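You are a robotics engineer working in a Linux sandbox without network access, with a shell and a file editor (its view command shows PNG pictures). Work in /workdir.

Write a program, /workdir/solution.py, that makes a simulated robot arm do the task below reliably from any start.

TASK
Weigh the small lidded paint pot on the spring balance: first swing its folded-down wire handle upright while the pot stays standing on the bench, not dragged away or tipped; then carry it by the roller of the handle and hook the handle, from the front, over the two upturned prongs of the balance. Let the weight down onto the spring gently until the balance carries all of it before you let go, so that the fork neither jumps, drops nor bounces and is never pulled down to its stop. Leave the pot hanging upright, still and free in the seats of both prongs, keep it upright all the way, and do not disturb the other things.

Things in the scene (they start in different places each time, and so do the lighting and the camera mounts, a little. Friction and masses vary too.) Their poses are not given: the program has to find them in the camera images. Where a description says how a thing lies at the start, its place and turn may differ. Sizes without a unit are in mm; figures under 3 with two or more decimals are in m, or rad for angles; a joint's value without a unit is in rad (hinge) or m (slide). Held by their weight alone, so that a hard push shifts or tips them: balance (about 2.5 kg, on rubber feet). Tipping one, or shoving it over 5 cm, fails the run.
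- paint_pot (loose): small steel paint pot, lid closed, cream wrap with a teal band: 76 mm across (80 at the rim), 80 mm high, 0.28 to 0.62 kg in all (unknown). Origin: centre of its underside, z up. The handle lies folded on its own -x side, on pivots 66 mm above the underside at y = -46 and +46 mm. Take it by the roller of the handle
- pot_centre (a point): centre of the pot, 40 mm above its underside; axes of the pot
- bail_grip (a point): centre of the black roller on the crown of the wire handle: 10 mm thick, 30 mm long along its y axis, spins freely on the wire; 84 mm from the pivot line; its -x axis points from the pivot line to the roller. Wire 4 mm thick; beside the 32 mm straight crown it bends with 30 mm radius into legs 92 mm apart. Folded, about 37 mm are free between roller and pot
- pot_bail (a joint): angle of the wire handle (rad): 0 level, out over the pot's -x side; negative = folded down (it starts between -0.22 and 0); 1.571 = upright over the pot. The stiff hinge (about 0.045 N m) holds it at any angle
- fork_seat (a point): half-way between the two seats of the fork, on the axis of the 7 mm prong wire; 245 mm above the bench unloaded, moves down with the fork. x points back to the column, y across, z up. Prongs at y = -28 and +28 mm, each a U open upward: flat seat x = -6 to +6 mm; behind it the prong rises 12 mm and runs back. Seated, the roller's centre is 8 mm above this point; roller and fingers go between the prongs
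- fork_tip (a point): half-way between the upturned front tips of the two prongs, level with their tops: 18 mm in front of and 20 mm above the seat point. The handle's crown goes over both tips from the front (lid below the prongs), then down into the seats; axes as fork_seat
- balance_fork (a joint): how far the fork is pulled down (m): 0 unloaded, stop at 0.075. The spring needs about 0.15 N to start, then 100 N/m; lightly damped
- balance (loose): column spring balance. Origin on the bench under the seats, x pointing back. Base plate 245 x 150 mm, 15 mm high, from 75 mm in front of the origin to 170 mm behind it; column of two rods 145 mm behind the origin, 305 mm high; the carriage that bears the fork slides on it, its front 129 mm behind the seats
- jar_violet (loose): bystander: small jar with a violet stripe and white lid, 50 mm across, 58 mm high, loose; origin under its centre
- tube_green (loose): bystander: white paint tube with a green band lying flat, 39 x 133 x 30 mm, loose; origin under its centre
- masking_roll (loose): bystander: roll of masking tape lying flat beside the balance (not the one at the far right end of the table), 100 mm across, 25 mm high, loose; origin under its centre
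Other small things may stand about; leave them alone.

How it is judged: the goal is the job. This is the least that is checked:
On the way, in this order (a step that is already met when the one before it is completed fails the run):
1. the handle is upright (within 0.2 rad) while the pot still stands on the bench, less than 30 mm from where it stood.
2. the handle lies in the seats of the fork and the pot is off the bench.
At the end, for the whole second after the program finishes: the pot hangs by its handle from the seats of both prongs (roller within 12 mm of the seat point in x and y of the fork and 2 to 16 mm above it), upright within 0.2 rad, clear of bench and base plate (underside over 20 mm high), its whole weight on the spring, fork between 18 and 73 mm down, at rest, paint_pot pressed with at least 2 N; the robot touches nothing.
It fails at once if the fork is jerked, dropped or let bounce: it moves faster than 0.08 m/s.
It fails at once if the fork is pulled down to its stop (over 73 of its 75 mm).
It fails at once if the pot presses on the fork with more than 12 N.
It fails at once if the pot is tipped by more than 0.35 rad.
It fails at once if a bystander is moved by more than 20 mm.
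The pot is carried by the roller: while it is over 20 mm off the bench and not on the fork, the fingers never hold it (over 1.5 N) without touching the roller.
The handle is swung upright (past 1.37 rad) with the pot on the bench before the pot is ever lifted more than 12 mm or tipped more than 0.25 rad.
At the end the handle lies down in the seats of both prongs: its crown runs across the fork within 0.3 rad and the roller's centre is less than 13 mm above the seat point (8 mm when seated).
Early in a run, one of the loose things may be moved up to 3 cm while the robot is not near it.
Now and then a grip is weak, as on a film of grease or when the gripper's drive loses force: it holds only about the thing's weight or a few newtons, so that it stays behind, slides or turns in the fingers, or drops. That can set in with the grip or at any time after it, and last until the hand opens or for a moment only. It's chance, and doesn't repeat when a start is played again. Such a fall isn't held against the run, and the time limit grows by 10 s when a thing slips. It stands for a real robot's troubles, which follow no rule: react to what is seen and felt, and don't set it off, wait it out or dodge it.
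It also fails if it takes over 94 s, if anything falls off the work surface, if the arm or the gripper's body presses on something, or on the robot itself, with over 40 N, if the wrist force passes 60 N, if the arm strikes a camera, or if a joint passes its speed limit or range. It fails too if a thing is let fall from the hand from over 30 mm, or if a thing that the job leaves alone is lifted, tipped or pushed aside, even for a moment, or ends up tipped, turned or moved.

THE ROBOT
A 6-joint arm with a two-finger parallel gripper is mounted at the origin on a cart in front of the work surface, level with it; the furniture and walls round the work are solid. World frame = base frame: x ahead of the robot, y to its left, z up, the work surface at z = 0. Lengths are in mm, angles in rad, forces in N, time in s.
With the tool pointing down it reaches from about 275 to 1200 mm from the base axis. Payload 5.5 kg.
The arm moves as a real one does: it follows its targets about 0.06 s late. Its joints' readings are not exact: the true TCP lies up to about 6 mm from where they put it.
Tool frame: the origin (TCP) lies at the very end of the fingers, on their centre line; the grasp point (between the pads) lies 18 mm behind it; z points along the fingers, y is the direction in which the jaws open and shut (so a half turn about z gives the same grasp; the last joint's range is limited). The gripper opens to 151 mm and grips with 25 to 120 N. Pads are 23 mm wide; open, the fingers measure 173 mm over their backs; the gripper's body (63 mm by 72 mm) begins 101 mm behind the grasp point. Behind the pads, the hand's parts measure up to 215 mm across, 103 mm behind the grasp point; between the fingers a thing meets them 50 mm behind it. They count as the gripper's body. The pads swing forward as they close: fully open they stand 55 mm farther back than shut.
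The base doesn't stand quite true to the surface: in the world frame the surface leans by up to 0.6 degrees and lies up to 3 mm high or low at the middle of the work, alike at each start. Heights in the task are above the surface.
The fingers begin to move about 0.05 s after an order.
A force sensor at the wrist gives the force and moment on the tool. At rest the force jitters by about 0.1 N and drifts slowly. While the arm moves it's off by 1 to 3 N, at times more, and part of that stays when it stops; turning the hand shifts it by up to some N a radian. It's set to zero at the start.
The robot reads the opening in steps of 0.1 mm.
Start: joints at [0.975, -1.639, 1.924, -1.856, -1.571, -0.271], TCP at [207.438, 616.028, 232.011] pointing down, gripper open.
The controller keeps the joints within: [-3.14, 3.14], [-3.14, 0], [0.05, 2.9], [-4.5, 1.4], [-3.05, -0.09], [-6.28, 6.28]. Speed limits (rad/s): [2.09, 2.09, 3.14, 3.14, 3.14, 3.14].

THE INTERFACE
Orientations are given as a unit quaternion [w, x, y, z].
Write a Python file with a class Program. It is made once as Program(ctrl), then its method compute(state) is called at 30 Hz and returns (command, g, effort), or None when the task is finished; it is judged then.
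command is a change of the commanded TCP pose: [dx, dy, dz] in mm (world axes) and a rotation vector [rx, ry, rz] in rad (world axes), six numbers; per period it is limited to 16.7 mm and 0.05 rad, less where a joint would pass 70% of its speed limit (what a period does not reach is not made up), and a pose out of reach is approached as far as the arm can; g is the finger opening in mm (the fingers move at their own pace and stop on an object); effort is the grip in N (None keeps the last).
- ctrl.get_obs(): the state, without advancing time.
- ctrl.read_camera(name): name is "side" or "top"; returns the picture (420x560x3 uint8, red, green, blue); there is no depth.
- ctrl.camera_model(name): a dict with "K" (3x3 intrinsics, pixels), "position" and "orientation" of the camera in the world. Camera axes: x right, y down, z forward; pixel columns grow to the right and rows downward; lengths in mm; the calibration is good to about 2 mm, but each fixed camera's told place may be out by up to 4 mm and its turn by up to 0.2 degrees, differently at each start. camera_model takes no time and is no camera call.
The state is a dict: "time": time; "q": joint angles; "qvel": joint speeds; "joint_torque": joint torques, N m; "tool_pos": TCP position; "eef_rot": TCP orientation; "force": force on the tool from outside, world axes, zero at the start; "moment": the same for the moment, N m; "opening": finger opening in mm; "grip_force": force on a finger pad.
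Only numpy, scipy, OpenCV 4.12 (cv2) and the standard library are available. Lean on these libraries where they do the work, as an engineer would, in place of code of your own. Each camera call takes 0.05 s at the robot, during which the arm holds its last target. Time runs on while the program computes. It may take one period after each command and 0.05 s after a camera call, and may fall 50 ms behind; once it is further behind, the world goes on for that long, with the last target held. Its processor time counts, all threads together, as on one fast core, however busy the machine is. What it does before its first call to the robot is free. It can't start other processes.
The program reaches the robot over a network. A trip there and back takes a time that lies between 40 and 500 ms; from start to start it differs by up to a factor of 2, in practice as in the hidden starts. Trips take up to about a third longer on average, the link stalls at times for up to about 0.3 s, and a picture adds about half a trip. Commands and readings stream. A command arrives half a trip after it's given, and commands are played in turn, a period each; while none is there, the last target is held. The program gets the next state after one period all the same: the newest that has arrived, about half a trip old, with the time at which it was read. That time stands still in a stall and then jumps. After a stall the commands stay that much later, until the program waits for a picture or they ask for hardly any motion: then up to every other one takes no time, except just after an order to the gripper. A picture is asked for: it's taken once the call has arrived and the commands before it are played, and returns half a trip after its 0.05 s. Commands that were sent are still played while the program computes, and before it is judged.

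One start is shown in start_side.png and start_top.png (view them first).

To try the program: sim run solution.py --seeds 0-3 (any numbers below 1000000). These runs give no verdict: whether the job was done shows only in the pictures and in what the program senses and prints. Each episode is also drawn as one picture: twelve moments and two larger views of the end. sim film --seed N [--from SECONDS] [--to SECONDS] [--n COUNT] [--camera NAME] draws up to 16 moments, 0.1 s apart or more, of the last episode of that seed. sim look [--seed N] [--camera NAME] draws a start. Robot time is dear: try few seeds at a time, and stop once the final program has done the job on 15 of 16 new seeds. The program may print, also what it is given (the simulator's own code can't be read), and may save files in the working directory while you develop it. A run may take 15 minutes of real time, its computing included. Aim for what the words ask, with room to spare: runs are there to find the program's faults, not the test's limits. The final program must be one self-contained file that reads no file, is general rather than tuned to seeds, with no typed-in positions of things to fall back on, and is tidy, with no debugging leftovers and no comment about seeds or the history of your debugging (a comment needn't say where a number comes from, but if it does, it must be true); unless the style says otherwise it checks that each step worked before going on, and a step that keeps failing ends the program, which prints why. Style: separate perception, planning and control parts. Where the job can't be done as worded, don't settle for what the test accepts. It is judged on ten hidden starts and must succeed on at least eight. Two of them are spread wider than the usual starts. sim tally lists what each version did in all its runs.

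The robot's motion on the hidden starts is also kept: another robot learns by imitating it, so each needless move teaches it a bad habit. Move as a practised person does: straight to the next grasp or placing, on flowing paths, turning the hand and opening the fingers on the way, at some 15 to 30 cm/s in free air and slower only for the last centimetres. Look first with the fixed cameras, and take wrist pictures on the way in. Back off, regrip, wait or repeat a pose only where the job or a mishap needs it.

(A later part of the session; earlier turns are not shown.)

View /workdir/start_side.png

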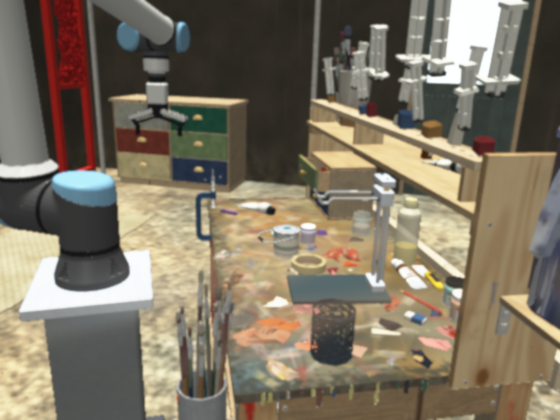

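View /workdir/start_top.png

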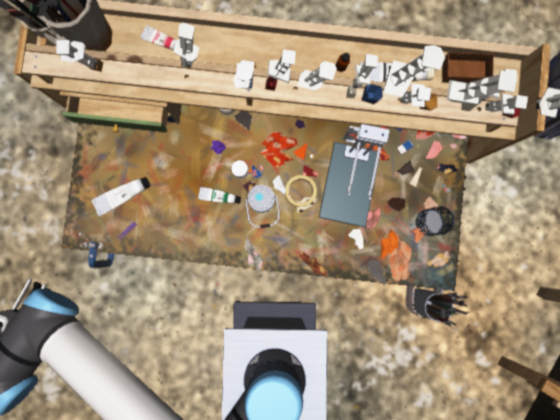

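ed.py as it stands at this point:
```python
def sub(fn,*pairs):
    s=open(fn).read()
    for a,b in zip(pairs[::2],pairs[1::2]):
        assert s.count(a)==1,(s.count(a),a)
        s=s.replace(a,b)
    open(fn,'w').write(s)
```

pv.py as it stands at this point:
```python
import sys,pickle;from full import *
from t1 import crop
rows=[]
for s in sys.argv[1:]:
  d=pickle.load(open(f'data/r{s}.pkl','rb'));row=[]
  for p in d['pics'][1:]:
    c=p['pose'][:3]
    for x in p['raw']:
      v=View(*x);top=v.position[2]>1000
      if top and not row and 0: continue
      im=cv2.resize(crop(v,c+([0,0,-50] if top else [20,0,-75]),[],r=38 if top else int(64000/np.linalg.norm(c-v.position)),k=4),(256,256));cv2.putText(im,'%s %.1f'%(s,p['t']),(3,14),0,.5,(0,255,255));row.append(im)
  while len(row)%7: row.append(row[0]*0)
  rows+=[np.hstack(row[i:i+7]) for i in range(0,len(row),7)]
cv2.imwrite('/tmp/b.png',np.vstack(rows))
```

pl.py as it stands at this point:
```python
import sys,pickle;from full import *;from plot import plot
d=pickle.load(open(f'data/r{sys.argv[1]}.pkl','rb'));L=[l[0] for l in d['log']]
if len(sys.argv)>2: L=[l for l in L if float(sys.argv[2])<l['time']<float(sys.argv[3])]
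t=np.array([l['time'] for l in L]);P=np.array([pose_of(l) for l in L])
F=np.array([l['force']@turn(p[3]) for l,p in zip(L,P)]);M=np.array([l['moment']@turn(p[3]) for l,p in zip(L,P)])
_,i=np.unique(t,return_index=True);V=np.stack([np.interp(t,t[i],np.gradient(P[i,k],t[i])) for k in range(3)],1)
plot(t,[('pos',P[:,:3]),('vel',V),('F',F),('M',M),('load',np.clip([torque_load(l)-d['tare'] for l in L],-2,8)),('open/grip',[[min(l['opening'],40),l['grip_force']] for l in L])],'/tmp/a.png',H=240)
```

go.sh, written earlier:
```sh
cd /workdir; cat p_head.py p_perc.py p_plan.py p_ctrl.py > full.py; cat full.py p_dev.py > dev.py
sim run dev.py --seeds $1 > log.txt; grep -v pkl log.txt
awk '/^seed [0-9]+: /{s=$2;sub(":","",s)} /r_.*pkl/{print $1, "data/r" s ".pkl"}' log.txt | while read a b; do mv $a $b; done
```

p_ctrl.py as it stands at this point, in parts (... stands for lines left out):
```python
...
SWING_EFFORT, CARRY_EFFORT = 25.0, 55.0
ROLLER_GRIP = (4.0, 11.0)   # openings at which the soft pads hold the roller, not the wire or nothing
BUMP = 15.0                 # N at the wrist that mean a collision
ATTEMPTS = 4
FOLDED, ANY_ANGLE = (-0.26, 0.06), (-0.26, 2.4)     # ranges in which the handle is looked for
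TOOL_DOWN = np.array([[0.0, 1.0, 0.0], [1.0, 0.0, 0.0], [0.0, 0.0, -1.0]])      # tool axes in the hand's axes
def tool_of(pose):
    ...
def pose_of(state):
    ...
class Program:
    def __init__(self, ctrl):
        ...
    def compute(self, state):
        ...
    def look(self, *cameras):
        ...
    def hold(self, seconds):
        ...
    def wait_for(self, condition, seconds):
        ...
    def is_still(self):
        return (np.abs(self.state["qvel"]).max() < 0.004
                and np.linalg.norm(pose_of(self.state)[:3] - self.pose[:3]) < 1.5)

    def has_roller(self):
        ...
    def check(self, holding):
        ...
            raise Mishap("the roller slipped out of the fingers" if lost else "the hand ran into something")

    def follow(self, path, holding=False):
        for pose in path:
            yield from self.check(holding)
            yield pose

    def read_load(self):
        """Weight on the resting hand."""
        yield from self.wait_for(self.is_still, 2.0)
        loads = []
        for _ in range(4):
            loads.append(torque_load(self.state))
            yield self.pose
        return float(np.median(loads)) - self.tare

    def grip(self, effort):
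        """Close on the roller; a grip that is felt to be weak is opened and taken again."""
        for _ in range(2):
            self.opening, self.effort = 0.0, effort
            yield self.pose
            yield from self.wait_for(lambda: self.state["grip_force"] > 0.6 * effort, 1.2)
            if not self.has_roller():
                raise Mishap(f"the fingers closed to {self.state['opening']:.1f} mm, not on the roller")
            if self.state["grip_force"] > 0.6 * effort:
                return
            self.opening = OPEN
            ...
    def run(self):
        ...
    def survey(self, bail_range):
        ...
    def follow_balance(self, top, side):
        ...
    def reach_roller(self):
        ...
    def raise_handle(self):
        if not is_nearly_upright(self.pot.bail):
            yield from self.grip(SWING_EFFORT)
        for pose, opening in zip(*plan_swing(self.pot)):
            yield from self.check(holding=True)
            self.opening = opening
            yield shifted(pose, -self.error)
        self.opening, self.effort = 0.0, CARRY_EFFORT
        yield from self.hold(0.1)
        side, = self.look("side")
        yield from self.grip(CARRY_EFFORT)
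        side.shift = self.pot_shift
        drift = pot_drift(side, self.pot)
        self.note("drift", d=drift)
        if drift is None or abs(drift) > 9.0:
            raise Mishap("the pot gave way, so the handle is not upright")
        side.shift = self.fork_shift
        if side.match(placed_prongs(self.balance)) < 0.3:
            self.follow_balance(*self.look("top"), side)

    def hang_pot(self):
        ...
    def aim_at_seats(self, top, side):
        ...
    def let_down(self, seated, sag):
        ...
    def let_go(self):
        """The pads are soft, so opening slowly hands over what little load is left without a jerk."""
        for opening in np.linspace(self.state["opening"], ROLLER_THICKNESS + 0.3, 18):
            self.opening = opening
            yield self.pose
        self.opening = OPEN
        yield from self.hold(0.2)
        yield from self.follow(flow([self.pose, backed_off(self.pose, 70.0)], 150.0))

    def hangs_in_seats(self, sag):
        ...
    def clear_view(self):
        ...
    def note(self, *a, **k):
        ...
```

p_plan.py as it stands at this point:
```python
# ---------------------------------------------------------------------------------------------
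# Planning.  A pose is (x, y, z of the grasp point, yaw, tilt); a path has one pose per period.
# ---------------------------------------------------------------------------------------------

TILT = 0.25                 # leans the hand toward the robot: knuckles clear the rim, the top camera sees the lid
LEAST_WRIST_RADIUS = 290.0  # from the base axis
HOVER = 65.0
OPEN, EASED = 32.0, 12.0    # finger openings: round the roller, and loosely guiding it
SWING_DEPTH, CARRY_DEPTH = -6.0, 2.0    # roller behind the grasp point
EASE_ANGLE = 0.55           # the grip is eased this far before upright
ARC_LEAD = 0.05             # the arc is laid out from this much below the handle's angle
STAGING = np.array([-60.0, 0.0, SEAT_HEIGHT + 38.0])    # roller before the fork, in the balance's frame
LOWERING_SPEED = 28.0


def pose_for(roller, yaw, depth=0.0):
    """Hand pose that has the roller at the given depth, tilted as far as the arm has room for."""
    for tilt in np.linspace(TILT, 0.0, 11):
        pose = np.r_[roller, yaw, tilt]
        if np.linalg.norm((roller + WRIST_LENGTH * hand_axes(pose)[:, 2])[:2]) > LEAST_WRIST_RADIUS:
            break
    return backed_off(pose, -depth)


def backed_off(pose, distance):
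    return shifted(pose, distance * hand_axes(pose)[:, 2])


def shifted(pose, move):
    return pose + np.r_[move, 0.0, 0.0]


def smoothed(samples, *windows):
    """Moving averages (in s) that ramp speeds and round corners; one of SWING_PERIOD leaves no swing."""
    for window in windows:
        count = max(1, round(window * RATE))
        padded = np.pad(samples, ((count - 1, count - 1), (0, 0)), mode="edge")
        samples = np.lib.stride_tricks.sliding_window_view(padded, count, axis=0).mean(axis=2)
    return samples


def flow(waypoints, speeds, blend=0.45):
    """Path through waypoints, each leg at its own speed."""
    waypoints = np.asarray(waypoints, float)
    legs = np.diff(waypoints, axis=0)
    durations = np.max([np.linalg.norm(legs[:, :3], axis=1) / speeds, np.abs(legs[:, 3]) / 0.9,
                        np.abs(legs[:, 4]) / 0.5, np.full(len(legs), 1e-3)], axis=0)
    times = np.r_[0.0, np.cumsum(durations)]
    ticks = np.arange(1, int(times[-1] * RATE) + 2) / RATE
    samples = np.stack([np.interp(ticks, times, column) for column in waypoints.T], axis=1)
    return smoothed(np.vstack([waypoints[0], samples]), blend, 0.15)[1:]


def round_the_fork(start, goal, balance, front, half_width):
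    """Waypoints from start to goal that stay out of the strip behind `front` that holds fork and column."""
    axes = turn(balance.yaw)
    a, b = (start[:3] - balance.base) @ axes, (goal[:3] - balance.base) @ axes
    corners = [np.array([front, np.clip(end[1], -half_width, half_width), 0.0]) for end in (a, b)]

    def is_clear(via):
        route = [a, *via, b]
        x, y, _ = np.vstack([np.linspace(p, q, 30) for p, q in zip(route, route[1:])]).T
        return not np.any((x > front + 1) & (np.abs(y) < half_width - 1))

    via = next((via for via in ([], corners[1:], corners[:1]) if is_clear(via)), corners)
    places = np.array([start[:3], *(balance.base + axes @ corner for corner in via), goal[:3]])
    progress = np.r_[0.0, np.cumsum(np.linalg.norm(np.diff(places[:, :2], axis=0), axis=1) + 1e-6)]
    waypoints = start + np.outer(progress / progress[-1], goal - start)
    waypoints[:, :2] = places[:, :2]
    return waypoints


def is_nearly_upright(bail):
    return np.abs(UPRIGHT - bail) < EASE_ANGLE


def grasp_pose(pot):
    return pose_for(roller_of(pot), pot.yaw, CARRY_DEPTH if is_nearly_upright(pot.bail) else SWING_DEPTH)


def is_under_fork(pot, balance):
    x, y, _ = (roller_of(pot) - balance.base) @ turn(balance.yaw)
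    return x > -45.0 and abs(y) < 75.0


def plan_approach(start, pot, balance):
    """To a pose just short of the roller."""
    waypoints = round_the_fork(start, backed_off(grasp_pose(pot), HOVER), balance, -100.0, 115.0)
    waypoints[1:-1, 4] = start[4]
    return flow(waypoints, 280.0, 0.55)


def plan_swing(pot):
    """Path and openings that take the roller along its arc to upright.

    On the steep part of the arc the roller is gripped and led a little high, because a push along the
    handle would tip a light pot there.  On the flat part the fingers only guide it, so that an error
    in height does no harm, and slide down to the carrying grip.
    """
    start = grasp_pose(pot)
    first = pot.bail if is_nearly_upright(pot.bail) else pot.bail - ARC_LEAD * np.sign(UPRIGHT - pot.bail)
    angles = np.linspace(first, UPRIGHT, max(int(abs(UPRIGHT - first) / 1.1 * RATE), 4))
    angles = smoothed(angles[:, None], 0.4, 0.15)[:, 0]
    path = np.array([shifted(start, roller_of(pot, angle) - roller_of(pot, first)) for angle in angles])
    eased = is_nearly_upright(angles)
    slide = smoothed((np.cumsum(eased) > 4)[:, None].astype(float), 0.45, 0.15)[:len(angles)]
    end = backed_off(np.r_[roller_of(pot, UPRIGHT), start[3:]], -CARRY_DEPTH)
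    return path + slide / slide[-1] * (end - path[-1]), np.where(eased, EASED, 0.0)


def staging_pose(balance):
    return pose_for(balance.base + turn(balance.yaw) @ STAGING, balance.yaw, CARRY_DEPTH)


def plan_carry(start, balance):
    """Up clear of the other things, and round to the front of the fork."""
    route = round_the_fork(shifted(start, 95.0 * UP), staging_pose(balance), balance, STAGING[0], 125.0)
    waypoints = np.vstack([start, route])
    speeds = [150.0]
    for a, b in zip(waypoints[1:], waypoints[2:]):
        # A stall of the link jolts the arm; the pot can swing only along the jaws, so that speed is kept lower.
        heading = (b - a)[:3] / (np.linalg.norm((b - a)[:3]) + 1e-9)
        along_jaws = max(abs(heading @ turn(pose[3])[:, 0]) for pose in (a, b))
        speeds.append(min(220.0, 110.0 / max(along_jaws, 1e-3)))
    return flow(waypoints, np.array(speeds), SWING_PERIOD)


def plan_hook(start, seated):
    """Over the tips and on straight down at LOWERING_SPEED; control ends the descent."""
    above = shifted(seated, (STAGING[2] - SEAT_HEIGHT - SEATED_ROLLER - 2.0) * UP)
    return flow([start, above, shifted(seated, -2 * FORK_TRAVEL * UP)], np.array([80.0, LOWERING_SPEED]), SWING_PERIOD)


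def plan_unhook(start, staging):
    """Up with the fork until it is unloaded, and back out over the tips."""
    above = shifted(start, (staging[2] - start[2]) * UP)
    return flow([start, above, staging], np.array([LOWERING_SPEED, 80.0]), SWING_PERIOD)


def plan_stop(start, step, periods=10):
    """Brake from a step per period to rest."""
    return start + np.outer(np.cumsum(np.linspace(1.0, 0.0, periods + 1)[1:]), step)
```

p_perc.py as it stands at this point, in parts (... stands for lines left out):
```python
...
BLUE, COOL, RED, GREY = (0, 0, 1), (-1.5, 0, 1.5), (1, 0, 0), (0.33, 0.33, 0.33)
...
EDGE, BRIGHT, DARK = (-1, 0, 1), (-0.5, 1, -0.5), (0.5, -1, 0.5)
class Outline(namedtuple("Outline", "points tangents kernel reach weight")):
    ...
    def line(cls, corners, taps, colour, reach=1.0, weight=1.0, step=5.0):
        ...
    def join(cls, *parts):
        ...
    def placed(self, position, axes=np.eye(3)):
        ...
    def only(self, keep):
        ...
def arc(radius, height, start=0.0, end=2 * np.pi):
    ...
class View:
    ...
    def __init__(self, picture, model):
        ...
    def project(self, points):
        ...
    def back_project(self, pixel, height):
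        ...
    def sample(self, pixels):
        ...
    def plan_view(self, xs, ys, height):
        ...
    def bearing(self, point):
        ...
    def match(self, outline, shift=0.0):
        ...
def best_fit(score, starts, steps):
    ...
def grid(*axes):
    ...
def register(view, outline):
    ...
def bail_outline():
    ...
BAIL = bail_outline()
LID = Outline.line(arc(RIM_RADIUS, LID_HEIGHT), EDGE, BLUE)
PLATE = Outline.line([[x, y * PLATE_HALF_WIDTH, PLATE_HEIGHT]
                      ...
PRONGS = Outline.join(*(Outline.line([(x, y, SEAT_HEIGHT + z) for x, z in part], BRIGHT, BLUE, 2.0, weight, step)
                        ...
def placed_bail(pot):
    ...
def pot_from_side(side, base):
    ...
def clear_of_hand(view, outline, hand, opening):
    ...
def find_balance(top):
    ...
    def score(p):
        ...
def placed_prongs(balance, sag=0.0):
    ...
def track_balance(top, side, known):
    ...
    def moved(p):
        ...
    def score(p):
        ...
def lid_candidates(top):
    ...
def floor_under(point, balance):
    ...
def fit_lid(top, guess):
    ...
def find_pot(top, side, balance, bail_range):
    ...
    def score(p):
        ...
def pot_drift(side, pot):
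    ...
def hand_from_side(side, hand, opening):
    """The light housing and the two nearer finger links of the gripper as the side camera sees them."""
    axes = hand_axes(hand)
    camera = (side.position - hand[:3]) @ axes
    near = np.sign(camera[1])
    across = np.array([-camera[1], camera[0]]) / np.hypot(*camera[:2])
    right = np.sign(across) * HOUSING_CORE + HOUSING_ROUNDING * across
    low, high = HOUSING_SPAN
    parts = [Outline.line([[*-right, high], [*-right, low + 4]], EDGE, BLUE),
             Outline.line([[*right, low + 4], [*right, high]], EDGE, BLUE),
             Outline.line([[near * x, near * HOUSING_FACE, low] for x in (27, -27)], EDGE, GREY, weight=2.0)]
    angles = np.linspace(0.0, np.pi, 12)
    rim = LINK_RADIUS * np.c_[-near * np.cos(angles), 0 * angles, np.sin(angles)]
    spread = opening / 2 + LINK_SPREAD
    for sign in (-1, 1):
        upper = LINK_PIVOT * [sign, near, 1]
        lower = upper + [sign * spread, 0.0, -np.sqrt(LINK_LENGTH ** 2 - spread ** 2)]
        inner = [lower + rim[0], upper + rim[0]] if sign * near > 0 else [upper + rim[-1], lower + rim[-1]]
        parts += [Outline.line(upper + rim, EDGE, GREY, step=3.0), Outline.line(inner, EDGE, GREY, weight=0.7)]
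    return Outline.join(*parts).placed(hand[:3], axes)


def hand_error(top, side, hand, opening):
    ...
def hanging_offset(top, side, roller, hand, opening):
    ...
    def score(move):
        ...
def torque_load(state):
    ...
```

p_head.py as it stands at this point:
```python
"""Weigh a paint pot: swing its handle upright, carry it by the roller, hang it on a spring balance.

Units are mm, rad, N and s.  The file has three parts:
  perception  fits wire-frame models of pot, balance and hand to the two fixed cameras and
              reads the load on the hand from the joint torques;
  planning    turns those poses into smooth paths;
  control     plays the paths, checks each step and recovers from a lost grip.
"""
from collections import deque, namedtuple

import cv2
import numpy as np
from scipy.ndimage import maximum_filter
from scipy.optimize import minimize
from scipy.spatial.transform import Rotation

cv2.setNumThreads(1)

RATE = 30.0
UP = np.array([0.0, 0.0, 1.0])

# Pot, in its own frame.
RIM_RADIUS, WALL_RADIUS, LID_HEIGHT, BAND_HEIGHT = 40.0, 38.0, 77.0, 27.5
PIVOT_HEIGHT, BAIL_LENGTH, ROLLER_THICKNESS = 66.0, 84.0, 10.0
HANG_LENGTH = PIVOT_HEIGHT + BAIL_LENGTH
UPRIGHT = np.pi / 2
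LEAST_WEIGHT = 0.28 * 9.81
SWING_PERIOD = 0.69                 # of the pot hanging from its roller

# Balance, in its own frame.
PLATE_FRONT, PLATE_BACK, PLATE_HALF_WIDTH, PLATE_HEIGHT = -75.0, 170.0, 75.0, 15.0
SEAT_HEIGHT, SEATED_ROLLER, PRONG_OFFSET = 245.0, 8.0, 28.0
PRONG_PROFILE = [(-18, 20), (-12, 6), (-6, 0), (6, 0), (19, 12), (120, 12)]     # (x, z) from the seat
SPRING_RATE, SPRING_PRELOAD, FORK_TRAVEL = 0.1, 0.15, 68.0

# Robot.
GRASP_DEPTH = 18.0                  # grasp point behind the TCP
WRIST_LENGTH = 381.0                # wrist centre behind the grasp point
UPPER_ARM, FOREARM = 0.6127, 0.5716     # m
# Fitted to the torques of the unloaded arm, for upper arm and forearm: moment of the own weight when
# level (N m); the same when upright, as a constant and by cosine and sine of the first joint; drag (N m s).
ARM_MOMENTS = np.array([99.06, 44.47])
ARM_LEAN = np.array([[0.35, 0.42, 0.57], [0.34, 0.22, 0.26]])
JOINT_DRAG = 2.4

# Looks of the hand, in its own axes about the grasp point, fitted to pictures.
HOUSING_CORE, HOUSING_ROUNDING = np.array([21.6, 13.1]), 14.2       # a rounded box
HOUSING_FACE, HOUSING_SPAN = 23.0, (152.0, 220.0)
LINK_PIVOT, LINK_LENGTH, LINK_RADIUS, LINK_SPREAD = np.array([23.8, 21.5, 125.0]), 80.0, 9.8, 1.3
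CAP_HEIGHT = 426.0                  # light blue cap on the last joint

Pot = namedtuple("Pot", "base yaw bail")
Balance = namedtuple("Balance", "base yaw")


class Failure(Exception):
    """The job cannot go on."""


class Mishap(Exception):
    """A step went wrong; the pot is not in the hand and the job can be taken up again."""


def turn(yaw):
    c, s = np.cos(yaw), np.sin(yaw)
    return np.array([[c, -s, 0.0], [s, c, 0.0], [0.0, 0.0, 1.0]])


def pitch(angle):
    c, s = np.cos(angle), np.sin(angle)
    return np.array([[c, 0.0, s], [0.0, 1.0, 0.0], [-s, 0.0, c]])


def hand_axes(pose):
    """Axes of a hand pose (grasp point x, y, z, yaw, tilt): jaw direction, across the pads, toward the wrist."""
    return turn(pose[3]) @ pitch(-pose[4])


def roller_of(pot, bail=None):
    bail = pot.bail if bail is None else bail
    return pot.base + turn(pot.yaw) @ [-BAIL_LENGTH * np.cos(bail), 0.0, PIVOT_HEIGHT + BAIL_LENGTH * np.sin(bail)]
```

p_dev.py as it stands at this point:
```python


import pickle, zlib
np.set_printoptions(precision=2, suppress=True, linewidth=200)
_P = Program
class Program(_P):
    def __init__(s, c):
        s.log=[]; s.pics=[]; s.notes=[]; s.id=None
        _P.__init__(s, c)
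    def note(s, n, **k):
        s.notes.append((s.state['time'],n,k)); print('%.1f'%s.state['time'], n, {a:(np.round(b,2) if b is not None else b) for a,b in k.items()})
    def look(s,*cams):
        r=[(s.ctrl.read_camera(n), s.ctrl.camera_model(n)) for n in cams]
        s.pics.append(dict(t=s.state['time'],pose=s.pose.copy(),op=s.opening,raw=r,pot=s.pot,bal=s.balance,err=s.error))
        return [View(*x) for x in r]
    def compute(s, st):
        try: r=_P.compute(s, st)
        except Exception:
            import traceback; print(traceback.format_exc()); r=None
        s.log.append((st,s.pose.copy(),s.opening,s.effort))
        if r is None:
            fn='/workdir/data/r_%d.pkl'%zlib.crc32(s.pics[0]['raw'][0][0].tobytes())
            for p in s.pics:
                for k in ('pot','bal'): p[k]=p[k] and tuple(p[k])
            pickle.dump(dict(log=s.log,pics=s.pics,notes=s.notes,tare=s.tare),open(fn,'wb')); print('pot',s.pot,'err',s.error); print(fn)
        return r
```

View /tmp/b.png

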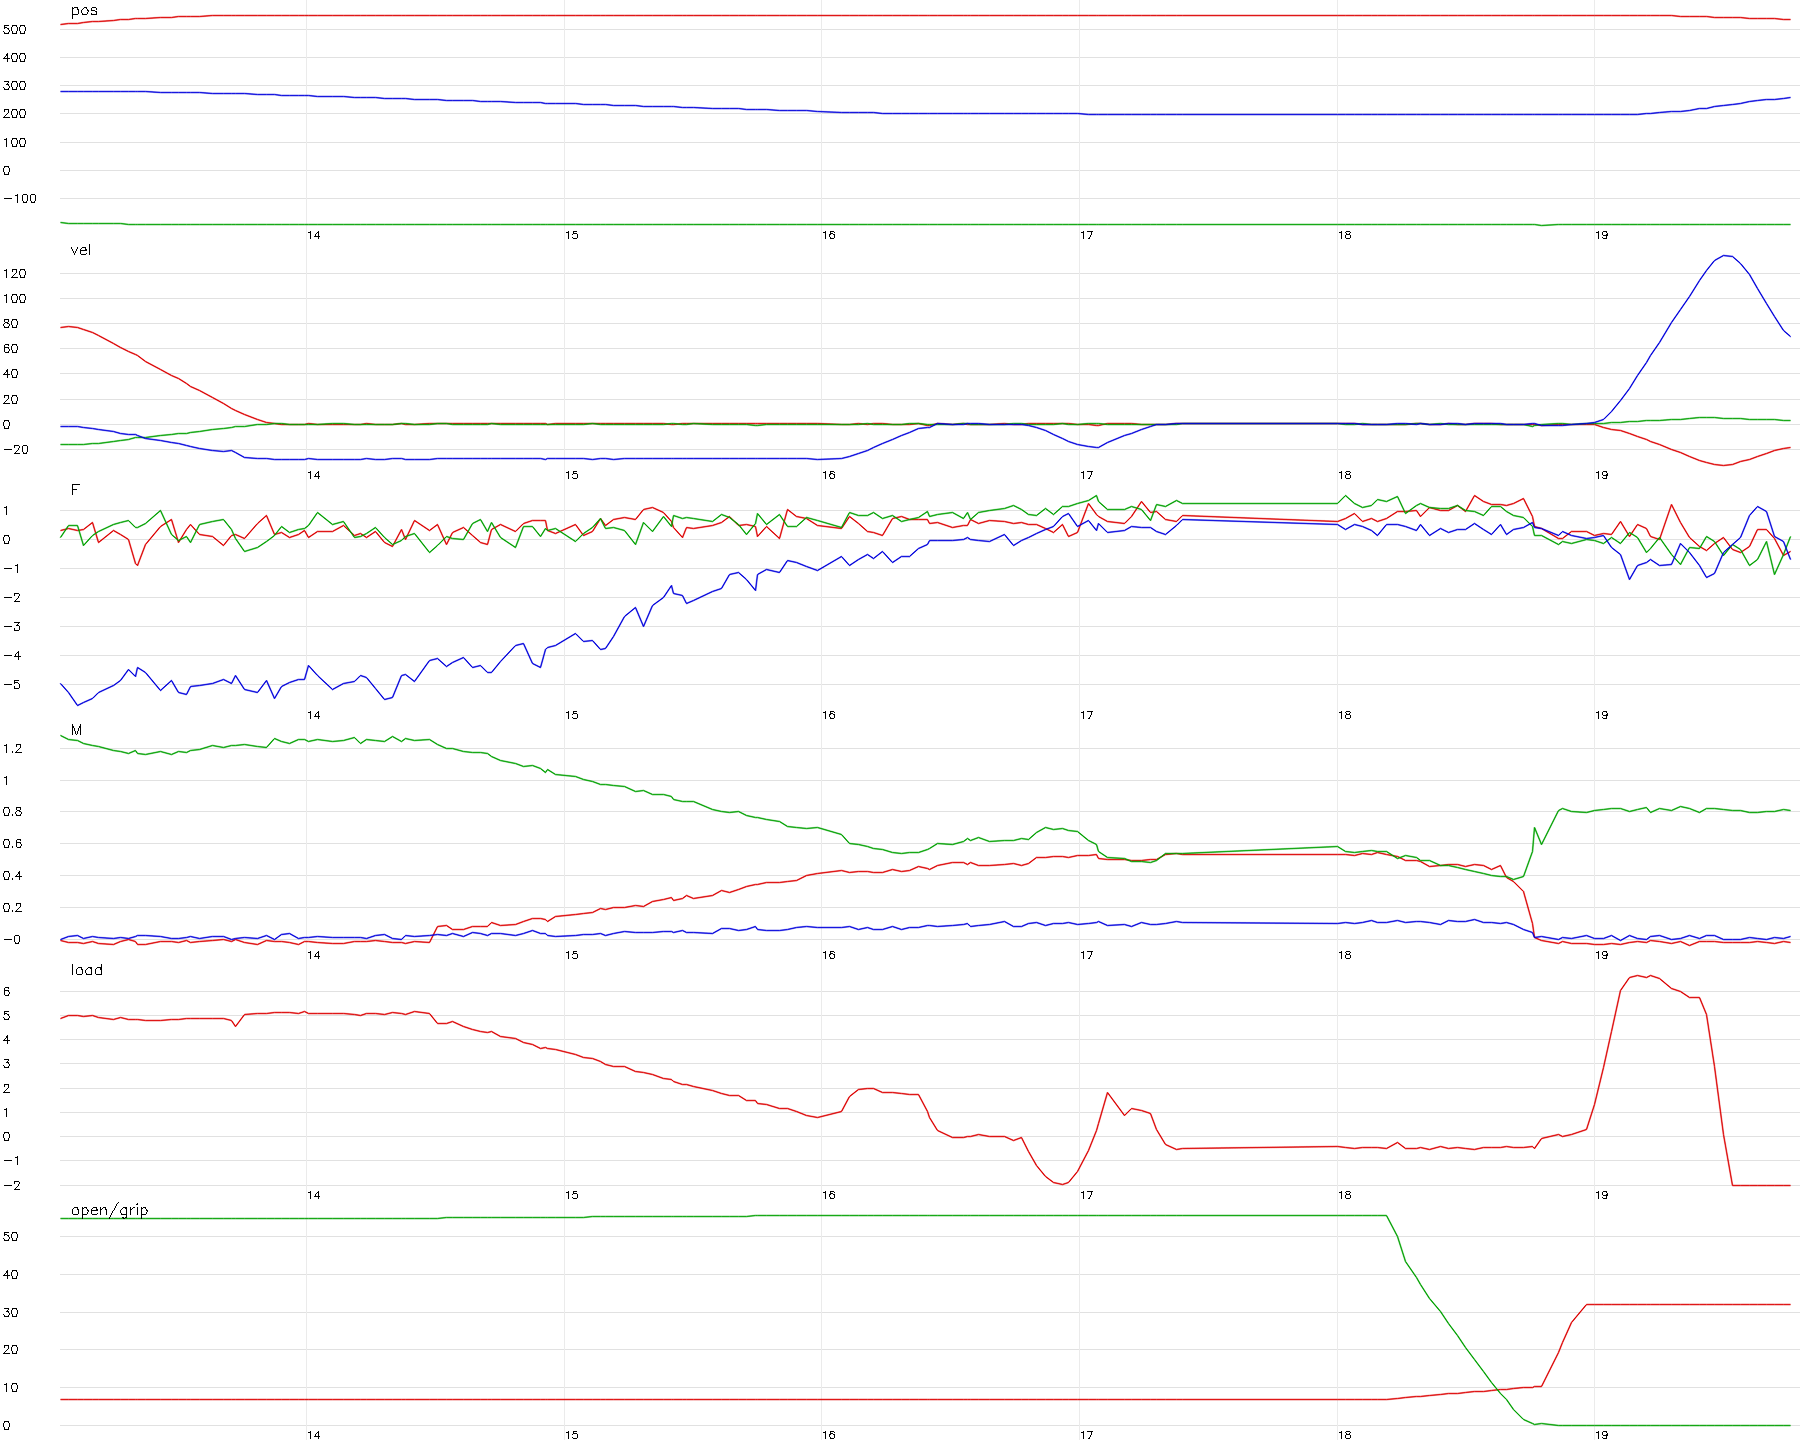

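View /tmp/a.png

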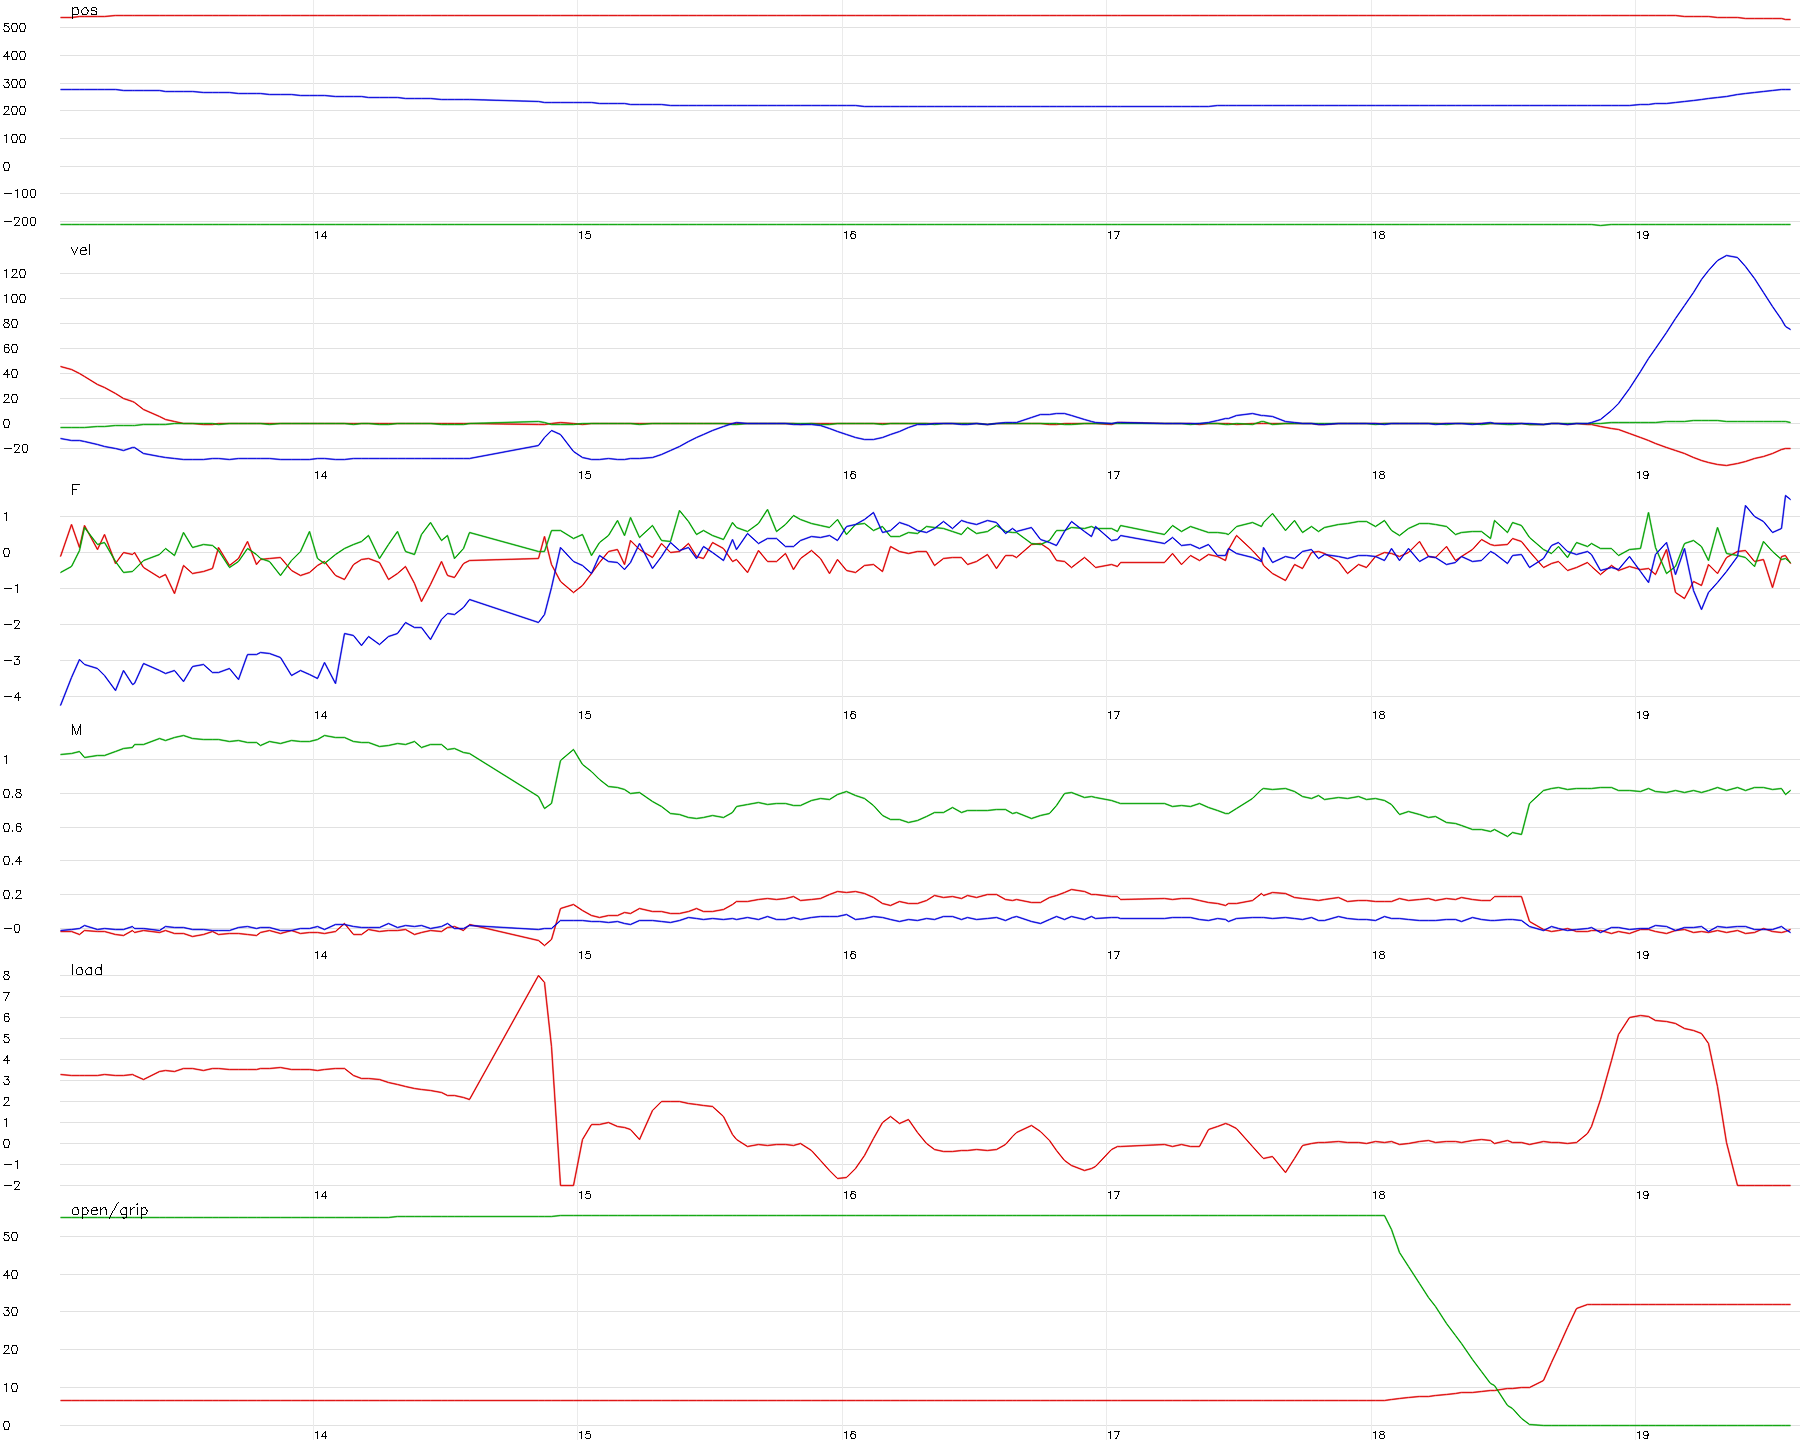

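```bash
cd /workdir; python3 - <<'E'
from ed import sub
s=open('p_ctrl.py').read()
a=s.index("    def read_load");b=s.index("    def grip(")
s=s[:a]+'''    def read_load(self):
        """Weight on the hand, once the arm is at rest and the reading steady."""
        loads, last_time = deque(maxlen=5), None
        for _ in range(round(3.0 * RATE)):
            if self.state["time"] != last_time and self.is_still():
                loads.append(torque_load(self.state) - self.tare)
                if len(loads) == loads.maxlen and np.ptp(loads) < 0.16:
                    break
            last_time = self.state["time"]
            yield self.pose
        if not loads:
            raise Failure("the arm does not come to rest where it was sent")
        return float(np.median(loads))

'''+s[b:]
open('p_ctrl.py','w').write(s)
sub('p_ctrl.py','''        return (np.abs(self.state["qvel"]).max() < 0.004
                and np.linalg.norm(pose_of(self.state)[:3] - self.pose[:3]) < 1.5)''','''        give = 0.8 + 0.25 * abs(torque_load(self.state) - self.tare)    # the arm yields a little to a load
        return (np.abs(self.state["qvel"]).max() < 0.004
                and np.linalg.norm(pose_of(self.state)[:3] - self.pose[:3]) < give)''',
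'''        for opening in np.linspace(self.state["opening"], ROLLER_THICKNESS + 0.3, 18):
''','''        touching = max(self.state["opening"], ROLLER_THICKNESS - 0.6)
        for opening in np.r_[np.linspace(self.state["opening"], touching, 6),
                             np.linspace(touching, ROLLER_THICKNESS + 1.0, 27)]:
''',"abs(drift) > 9.0","not -13.0 < drift < 8.0")
sub('p_plan.py',"ARC_LEAD = 0.05 ","ARC_LEAD = 0.045")
sub('p_perc.py',"    return Outline.join(*parts).placed(hand[:3], axes)","    return Outline.join(*parts).placed(hand[:3] + SEEN_AHEAD * axes[:, 0], axes)")
sub('p_head.py',"CAP_HEIGHT = 426.0 ","SEEN_AHEAD = 1.0                    # of the middle between the pads\nCAP_HEIGHT = 426.0 ")
sub('p_dev.py',"            fn='/workdir","""            if BURST:
                X=[]
                for _ in range(14):
                    v=View(s.ctrl.read_camera('side'),s.ctrl.camera_model('side'));v.shift=s.fork_shift
                    sag=[k['sag'] for _,n,k in s.notes if n=='load'][-1];g=s.balance.base+(103-sag)*UP;o=pot_from_side(v,g).placed(g)
                    X.append(best_fit(lambda p:v.match(o.placed([p[0],0,p[1]])),[[0,0]],[1,1])[0])
                print('burst x',np.array(X)[:,0],'\\n      z',np.array(X)[:,1])
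            fn='/workdir""","_P = Program","_P = Program\nBURST=1")
E
bash go.sh 9-14;  python3 pv.py 9 10 11 12 13 14; python3 pl.py 10 13 30
```

View /tmp/a.png

```text
seed 9: ran (23.31 s, 0.11 s of it while the program computed)
  peaks : {'wrist_N': 4.67, 'joint_speed': 0.33}
    2.7 hover {'e': ([ 3.09, -0.36, -1.9 ]), 'bail': (-0.04)}
    7.4 drift {'d': (-2.79)}
    11.5 aim {'error': ([ 2.83,  0.59, -1.86]), 'd': ([ 0.46, -0.51,  0.48])}
    15.3 load {'load': (-0.08), 'sag': (27.61), 'miss': (2.21)}
    17.6 end {'d': ([ 0.7 ,  0.5 , -1.42]), 'sh': ([0.03, 0.34])}
    The pot hangs on the balance: 0.30 kg, fork about 28 mm down.
    burst x [1.06 0.91 1.06 1.03 1.03 1.06 1.06 1.03 1.06 0.91 0.93 1.08 0.91 1.06] 
          z [-2.04 -2.06 -2.04 -2.04 -2.07 -2.04 -2.04 -2.04 -2.04 -2.06 -2.06 -2.16 -2.06 -2.04]
seed 10: ran (26.57 s, 0.17 s of it while the program computed)
  peaks : {'wrist_N': 6.4, 'joint_speed': 0.35}
    3.3 hover {'e': ([-2.17, -2.88, -1.37]), 'bail': (-0.02)}
    8.5 drift {'d': (-5.97)}
    13.2 aim {'error': ([-0.24,  1.28,  0.01]), 'd': ([-0.33, -2.69,  0.21])}
    17.4 load {'load': (-0.06), 'sag': (36.69), 'miss': (0.92)}
    19.7 end {'d': ([ 0.18, -0.42, -0.05]), 'sh': ([ 0.13, -0.1 ])}
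    The pot hangs on the balance: 0.39 kg, fork about 37 mm down.
    burst x [1.31 1.31 1.53 1.38 1.32 1.4  1.31 1.31 1.46 1.24 1.31 1.4  1.31 1.38] 
          z [ 0.01  0.01 -0.02 -0.08 -0.16  0.06  0.01  0.01 -0.09  0.01  0.01  0.06  0.01 -0.08]
seed 11: ran (24.19 s, 0.11 s of it while the program computed)
  peaks : {'wrist_N': 5.44, 'joint_speed': 0.37}
    2.7 hover {'e': ([-7.16, -0.76, -4.11]), 'bail': (-0.08)}
    7.6 drift {'d': (-5.48)}
    11.6 aim {'error': ([-2.64,  1.45, -1.08]), 'd': ([-0.31, -0.74, -0.89])}
    16.0 load {'load': (-0.07), 'sag': (44.47), 'miss': (0.85)}
    18.4 end {'d': ([-1.67, -0.47,  0.66]), 'sh': ([ 0.23, -0.15])}
    The pot hangs on the balance: 0.47 kg, fork about 44 mm down.
    burst x [-0.89 -0.89 -0.89 -0.84 -0.83 -0.84 -0.89 -0.89 -0.84 -0.89 -0.89 -0.89 -0.89 -0.82] 
          z [0.98 0.98 0.98 0.98 1.01 0.98 0.98 0.98 1.08 0.98 0.98 0.98 0.98 1.  ]
seed 12: ran (26.12 s, 0.17 s of it while the program computed)
  peaks : {'wrist_N': 6.6, 'joint_speed': 0.56}
    4.3 hover {'e': ([-1.48,  4.28,  2.34]), 'bail': (-0.03)}
    9.0 drift {'d': (-3.85)}
    13.7 aim {'error': ([ 0.46,  0.53, -3.73]), 'd': ([-1.82,  1.28, -0.49])}
    18.5 load {'load': (-0.04), 'sag': (56.72), 'miss': (2.7)}
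    20.9 end {'d': ([-2.57,  0.87, -1.56]), 'sh': ([ 0.24, -0.05])}
    The pot hangs on the balance: 0.59 kg, fork about 57 mm down.
    burst x [-0.91 -0.91 -0.62 -0.88 -0.62 -0.72 -0.91 -0.81 -0.81 -0.96 -0.72 -0.72 -0.72 -0.96] 
          z [-0.99 -1.22 -1.33 -1.21 -1.33 -1.12 -1.09 -1.19 -1.19 -1.19 -1.12 -1.29 -1.12 -1.19]
seed 13: ran (26.37 s, 0.05 s of it while the program computed)
  peaks : {'wrist_N': 7.72, 'joint_speed': 0.39}
    3.8 hover {'e': ([ 6.99, -0.03,  1.45]), 'bail': (0.02)}
    8.6 drift {'d': (-2.3)}
    12.7 aim {'error': ([ 7.27, -1.31, -2.89]), 'd': ([-2.77, -0.14, -0.88])}
    17.6 load {'load': (-0.02), 'sag': (57.65), 'miss': (1.88)}
    20.0 end {'d': ([-2.18, -0.85, -0.55]), 'sh': ([0.19, 0.31])}
    The pot hangs on the balance: 0.60 kg, fork about 58 mm down.
    burst x [-1.51 -1.52 -1.62 -1.59 -1.51 -1.69 -1.51 -1.64 -1.69 -1.62 -1.65 -1.51 -1.65 -1.52] 
          z [-1.74 -1.78 -1.73 -1.72 -1.74 -1.71 -1.72 -1.74 -1.71 -1.82 -1.83 -1.74 -1.83 -1.78]
seed 14: ran (25.82 s, 0.05 s of it while the program computed)
  peaks : {'wrist_N': 6.25, 'joint_speed': 0.33}
    4.1 hover {'e': ([-5.59,  4.71,  0.67]), 'bail': (-0.08)}
    8.8 drift {'d': (-1.56)}
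    12.8 aim {'error': ([-3.54,  2.66, -2.93]), 'd': ([-0.17,  1.49, -0.32])}
    17.3 load {'load': (-0.03), 'sag': (44.47), 'miss': (1.64)}
    19.6 end {'d': ([ 0.94, -0.87, -1.56]), 'sh': ([-0.31,  0.  ])}
    The pot hangs on the balance: 0.47 kg, fork about 44 mm down.
    burst x [0.9  0.88 0.88 0.9  0.88 0.88 0.88 0.9  0.88 0.92 0.9  0.9  0.88 0.88] 
          z [-1.56 -1.67 -1.67 -1.56 -1.67 -1.67 -1.56 -1.56 -1.56 -1.6  -1.56 -1.56 -1.56 -1.67]
6 run
```

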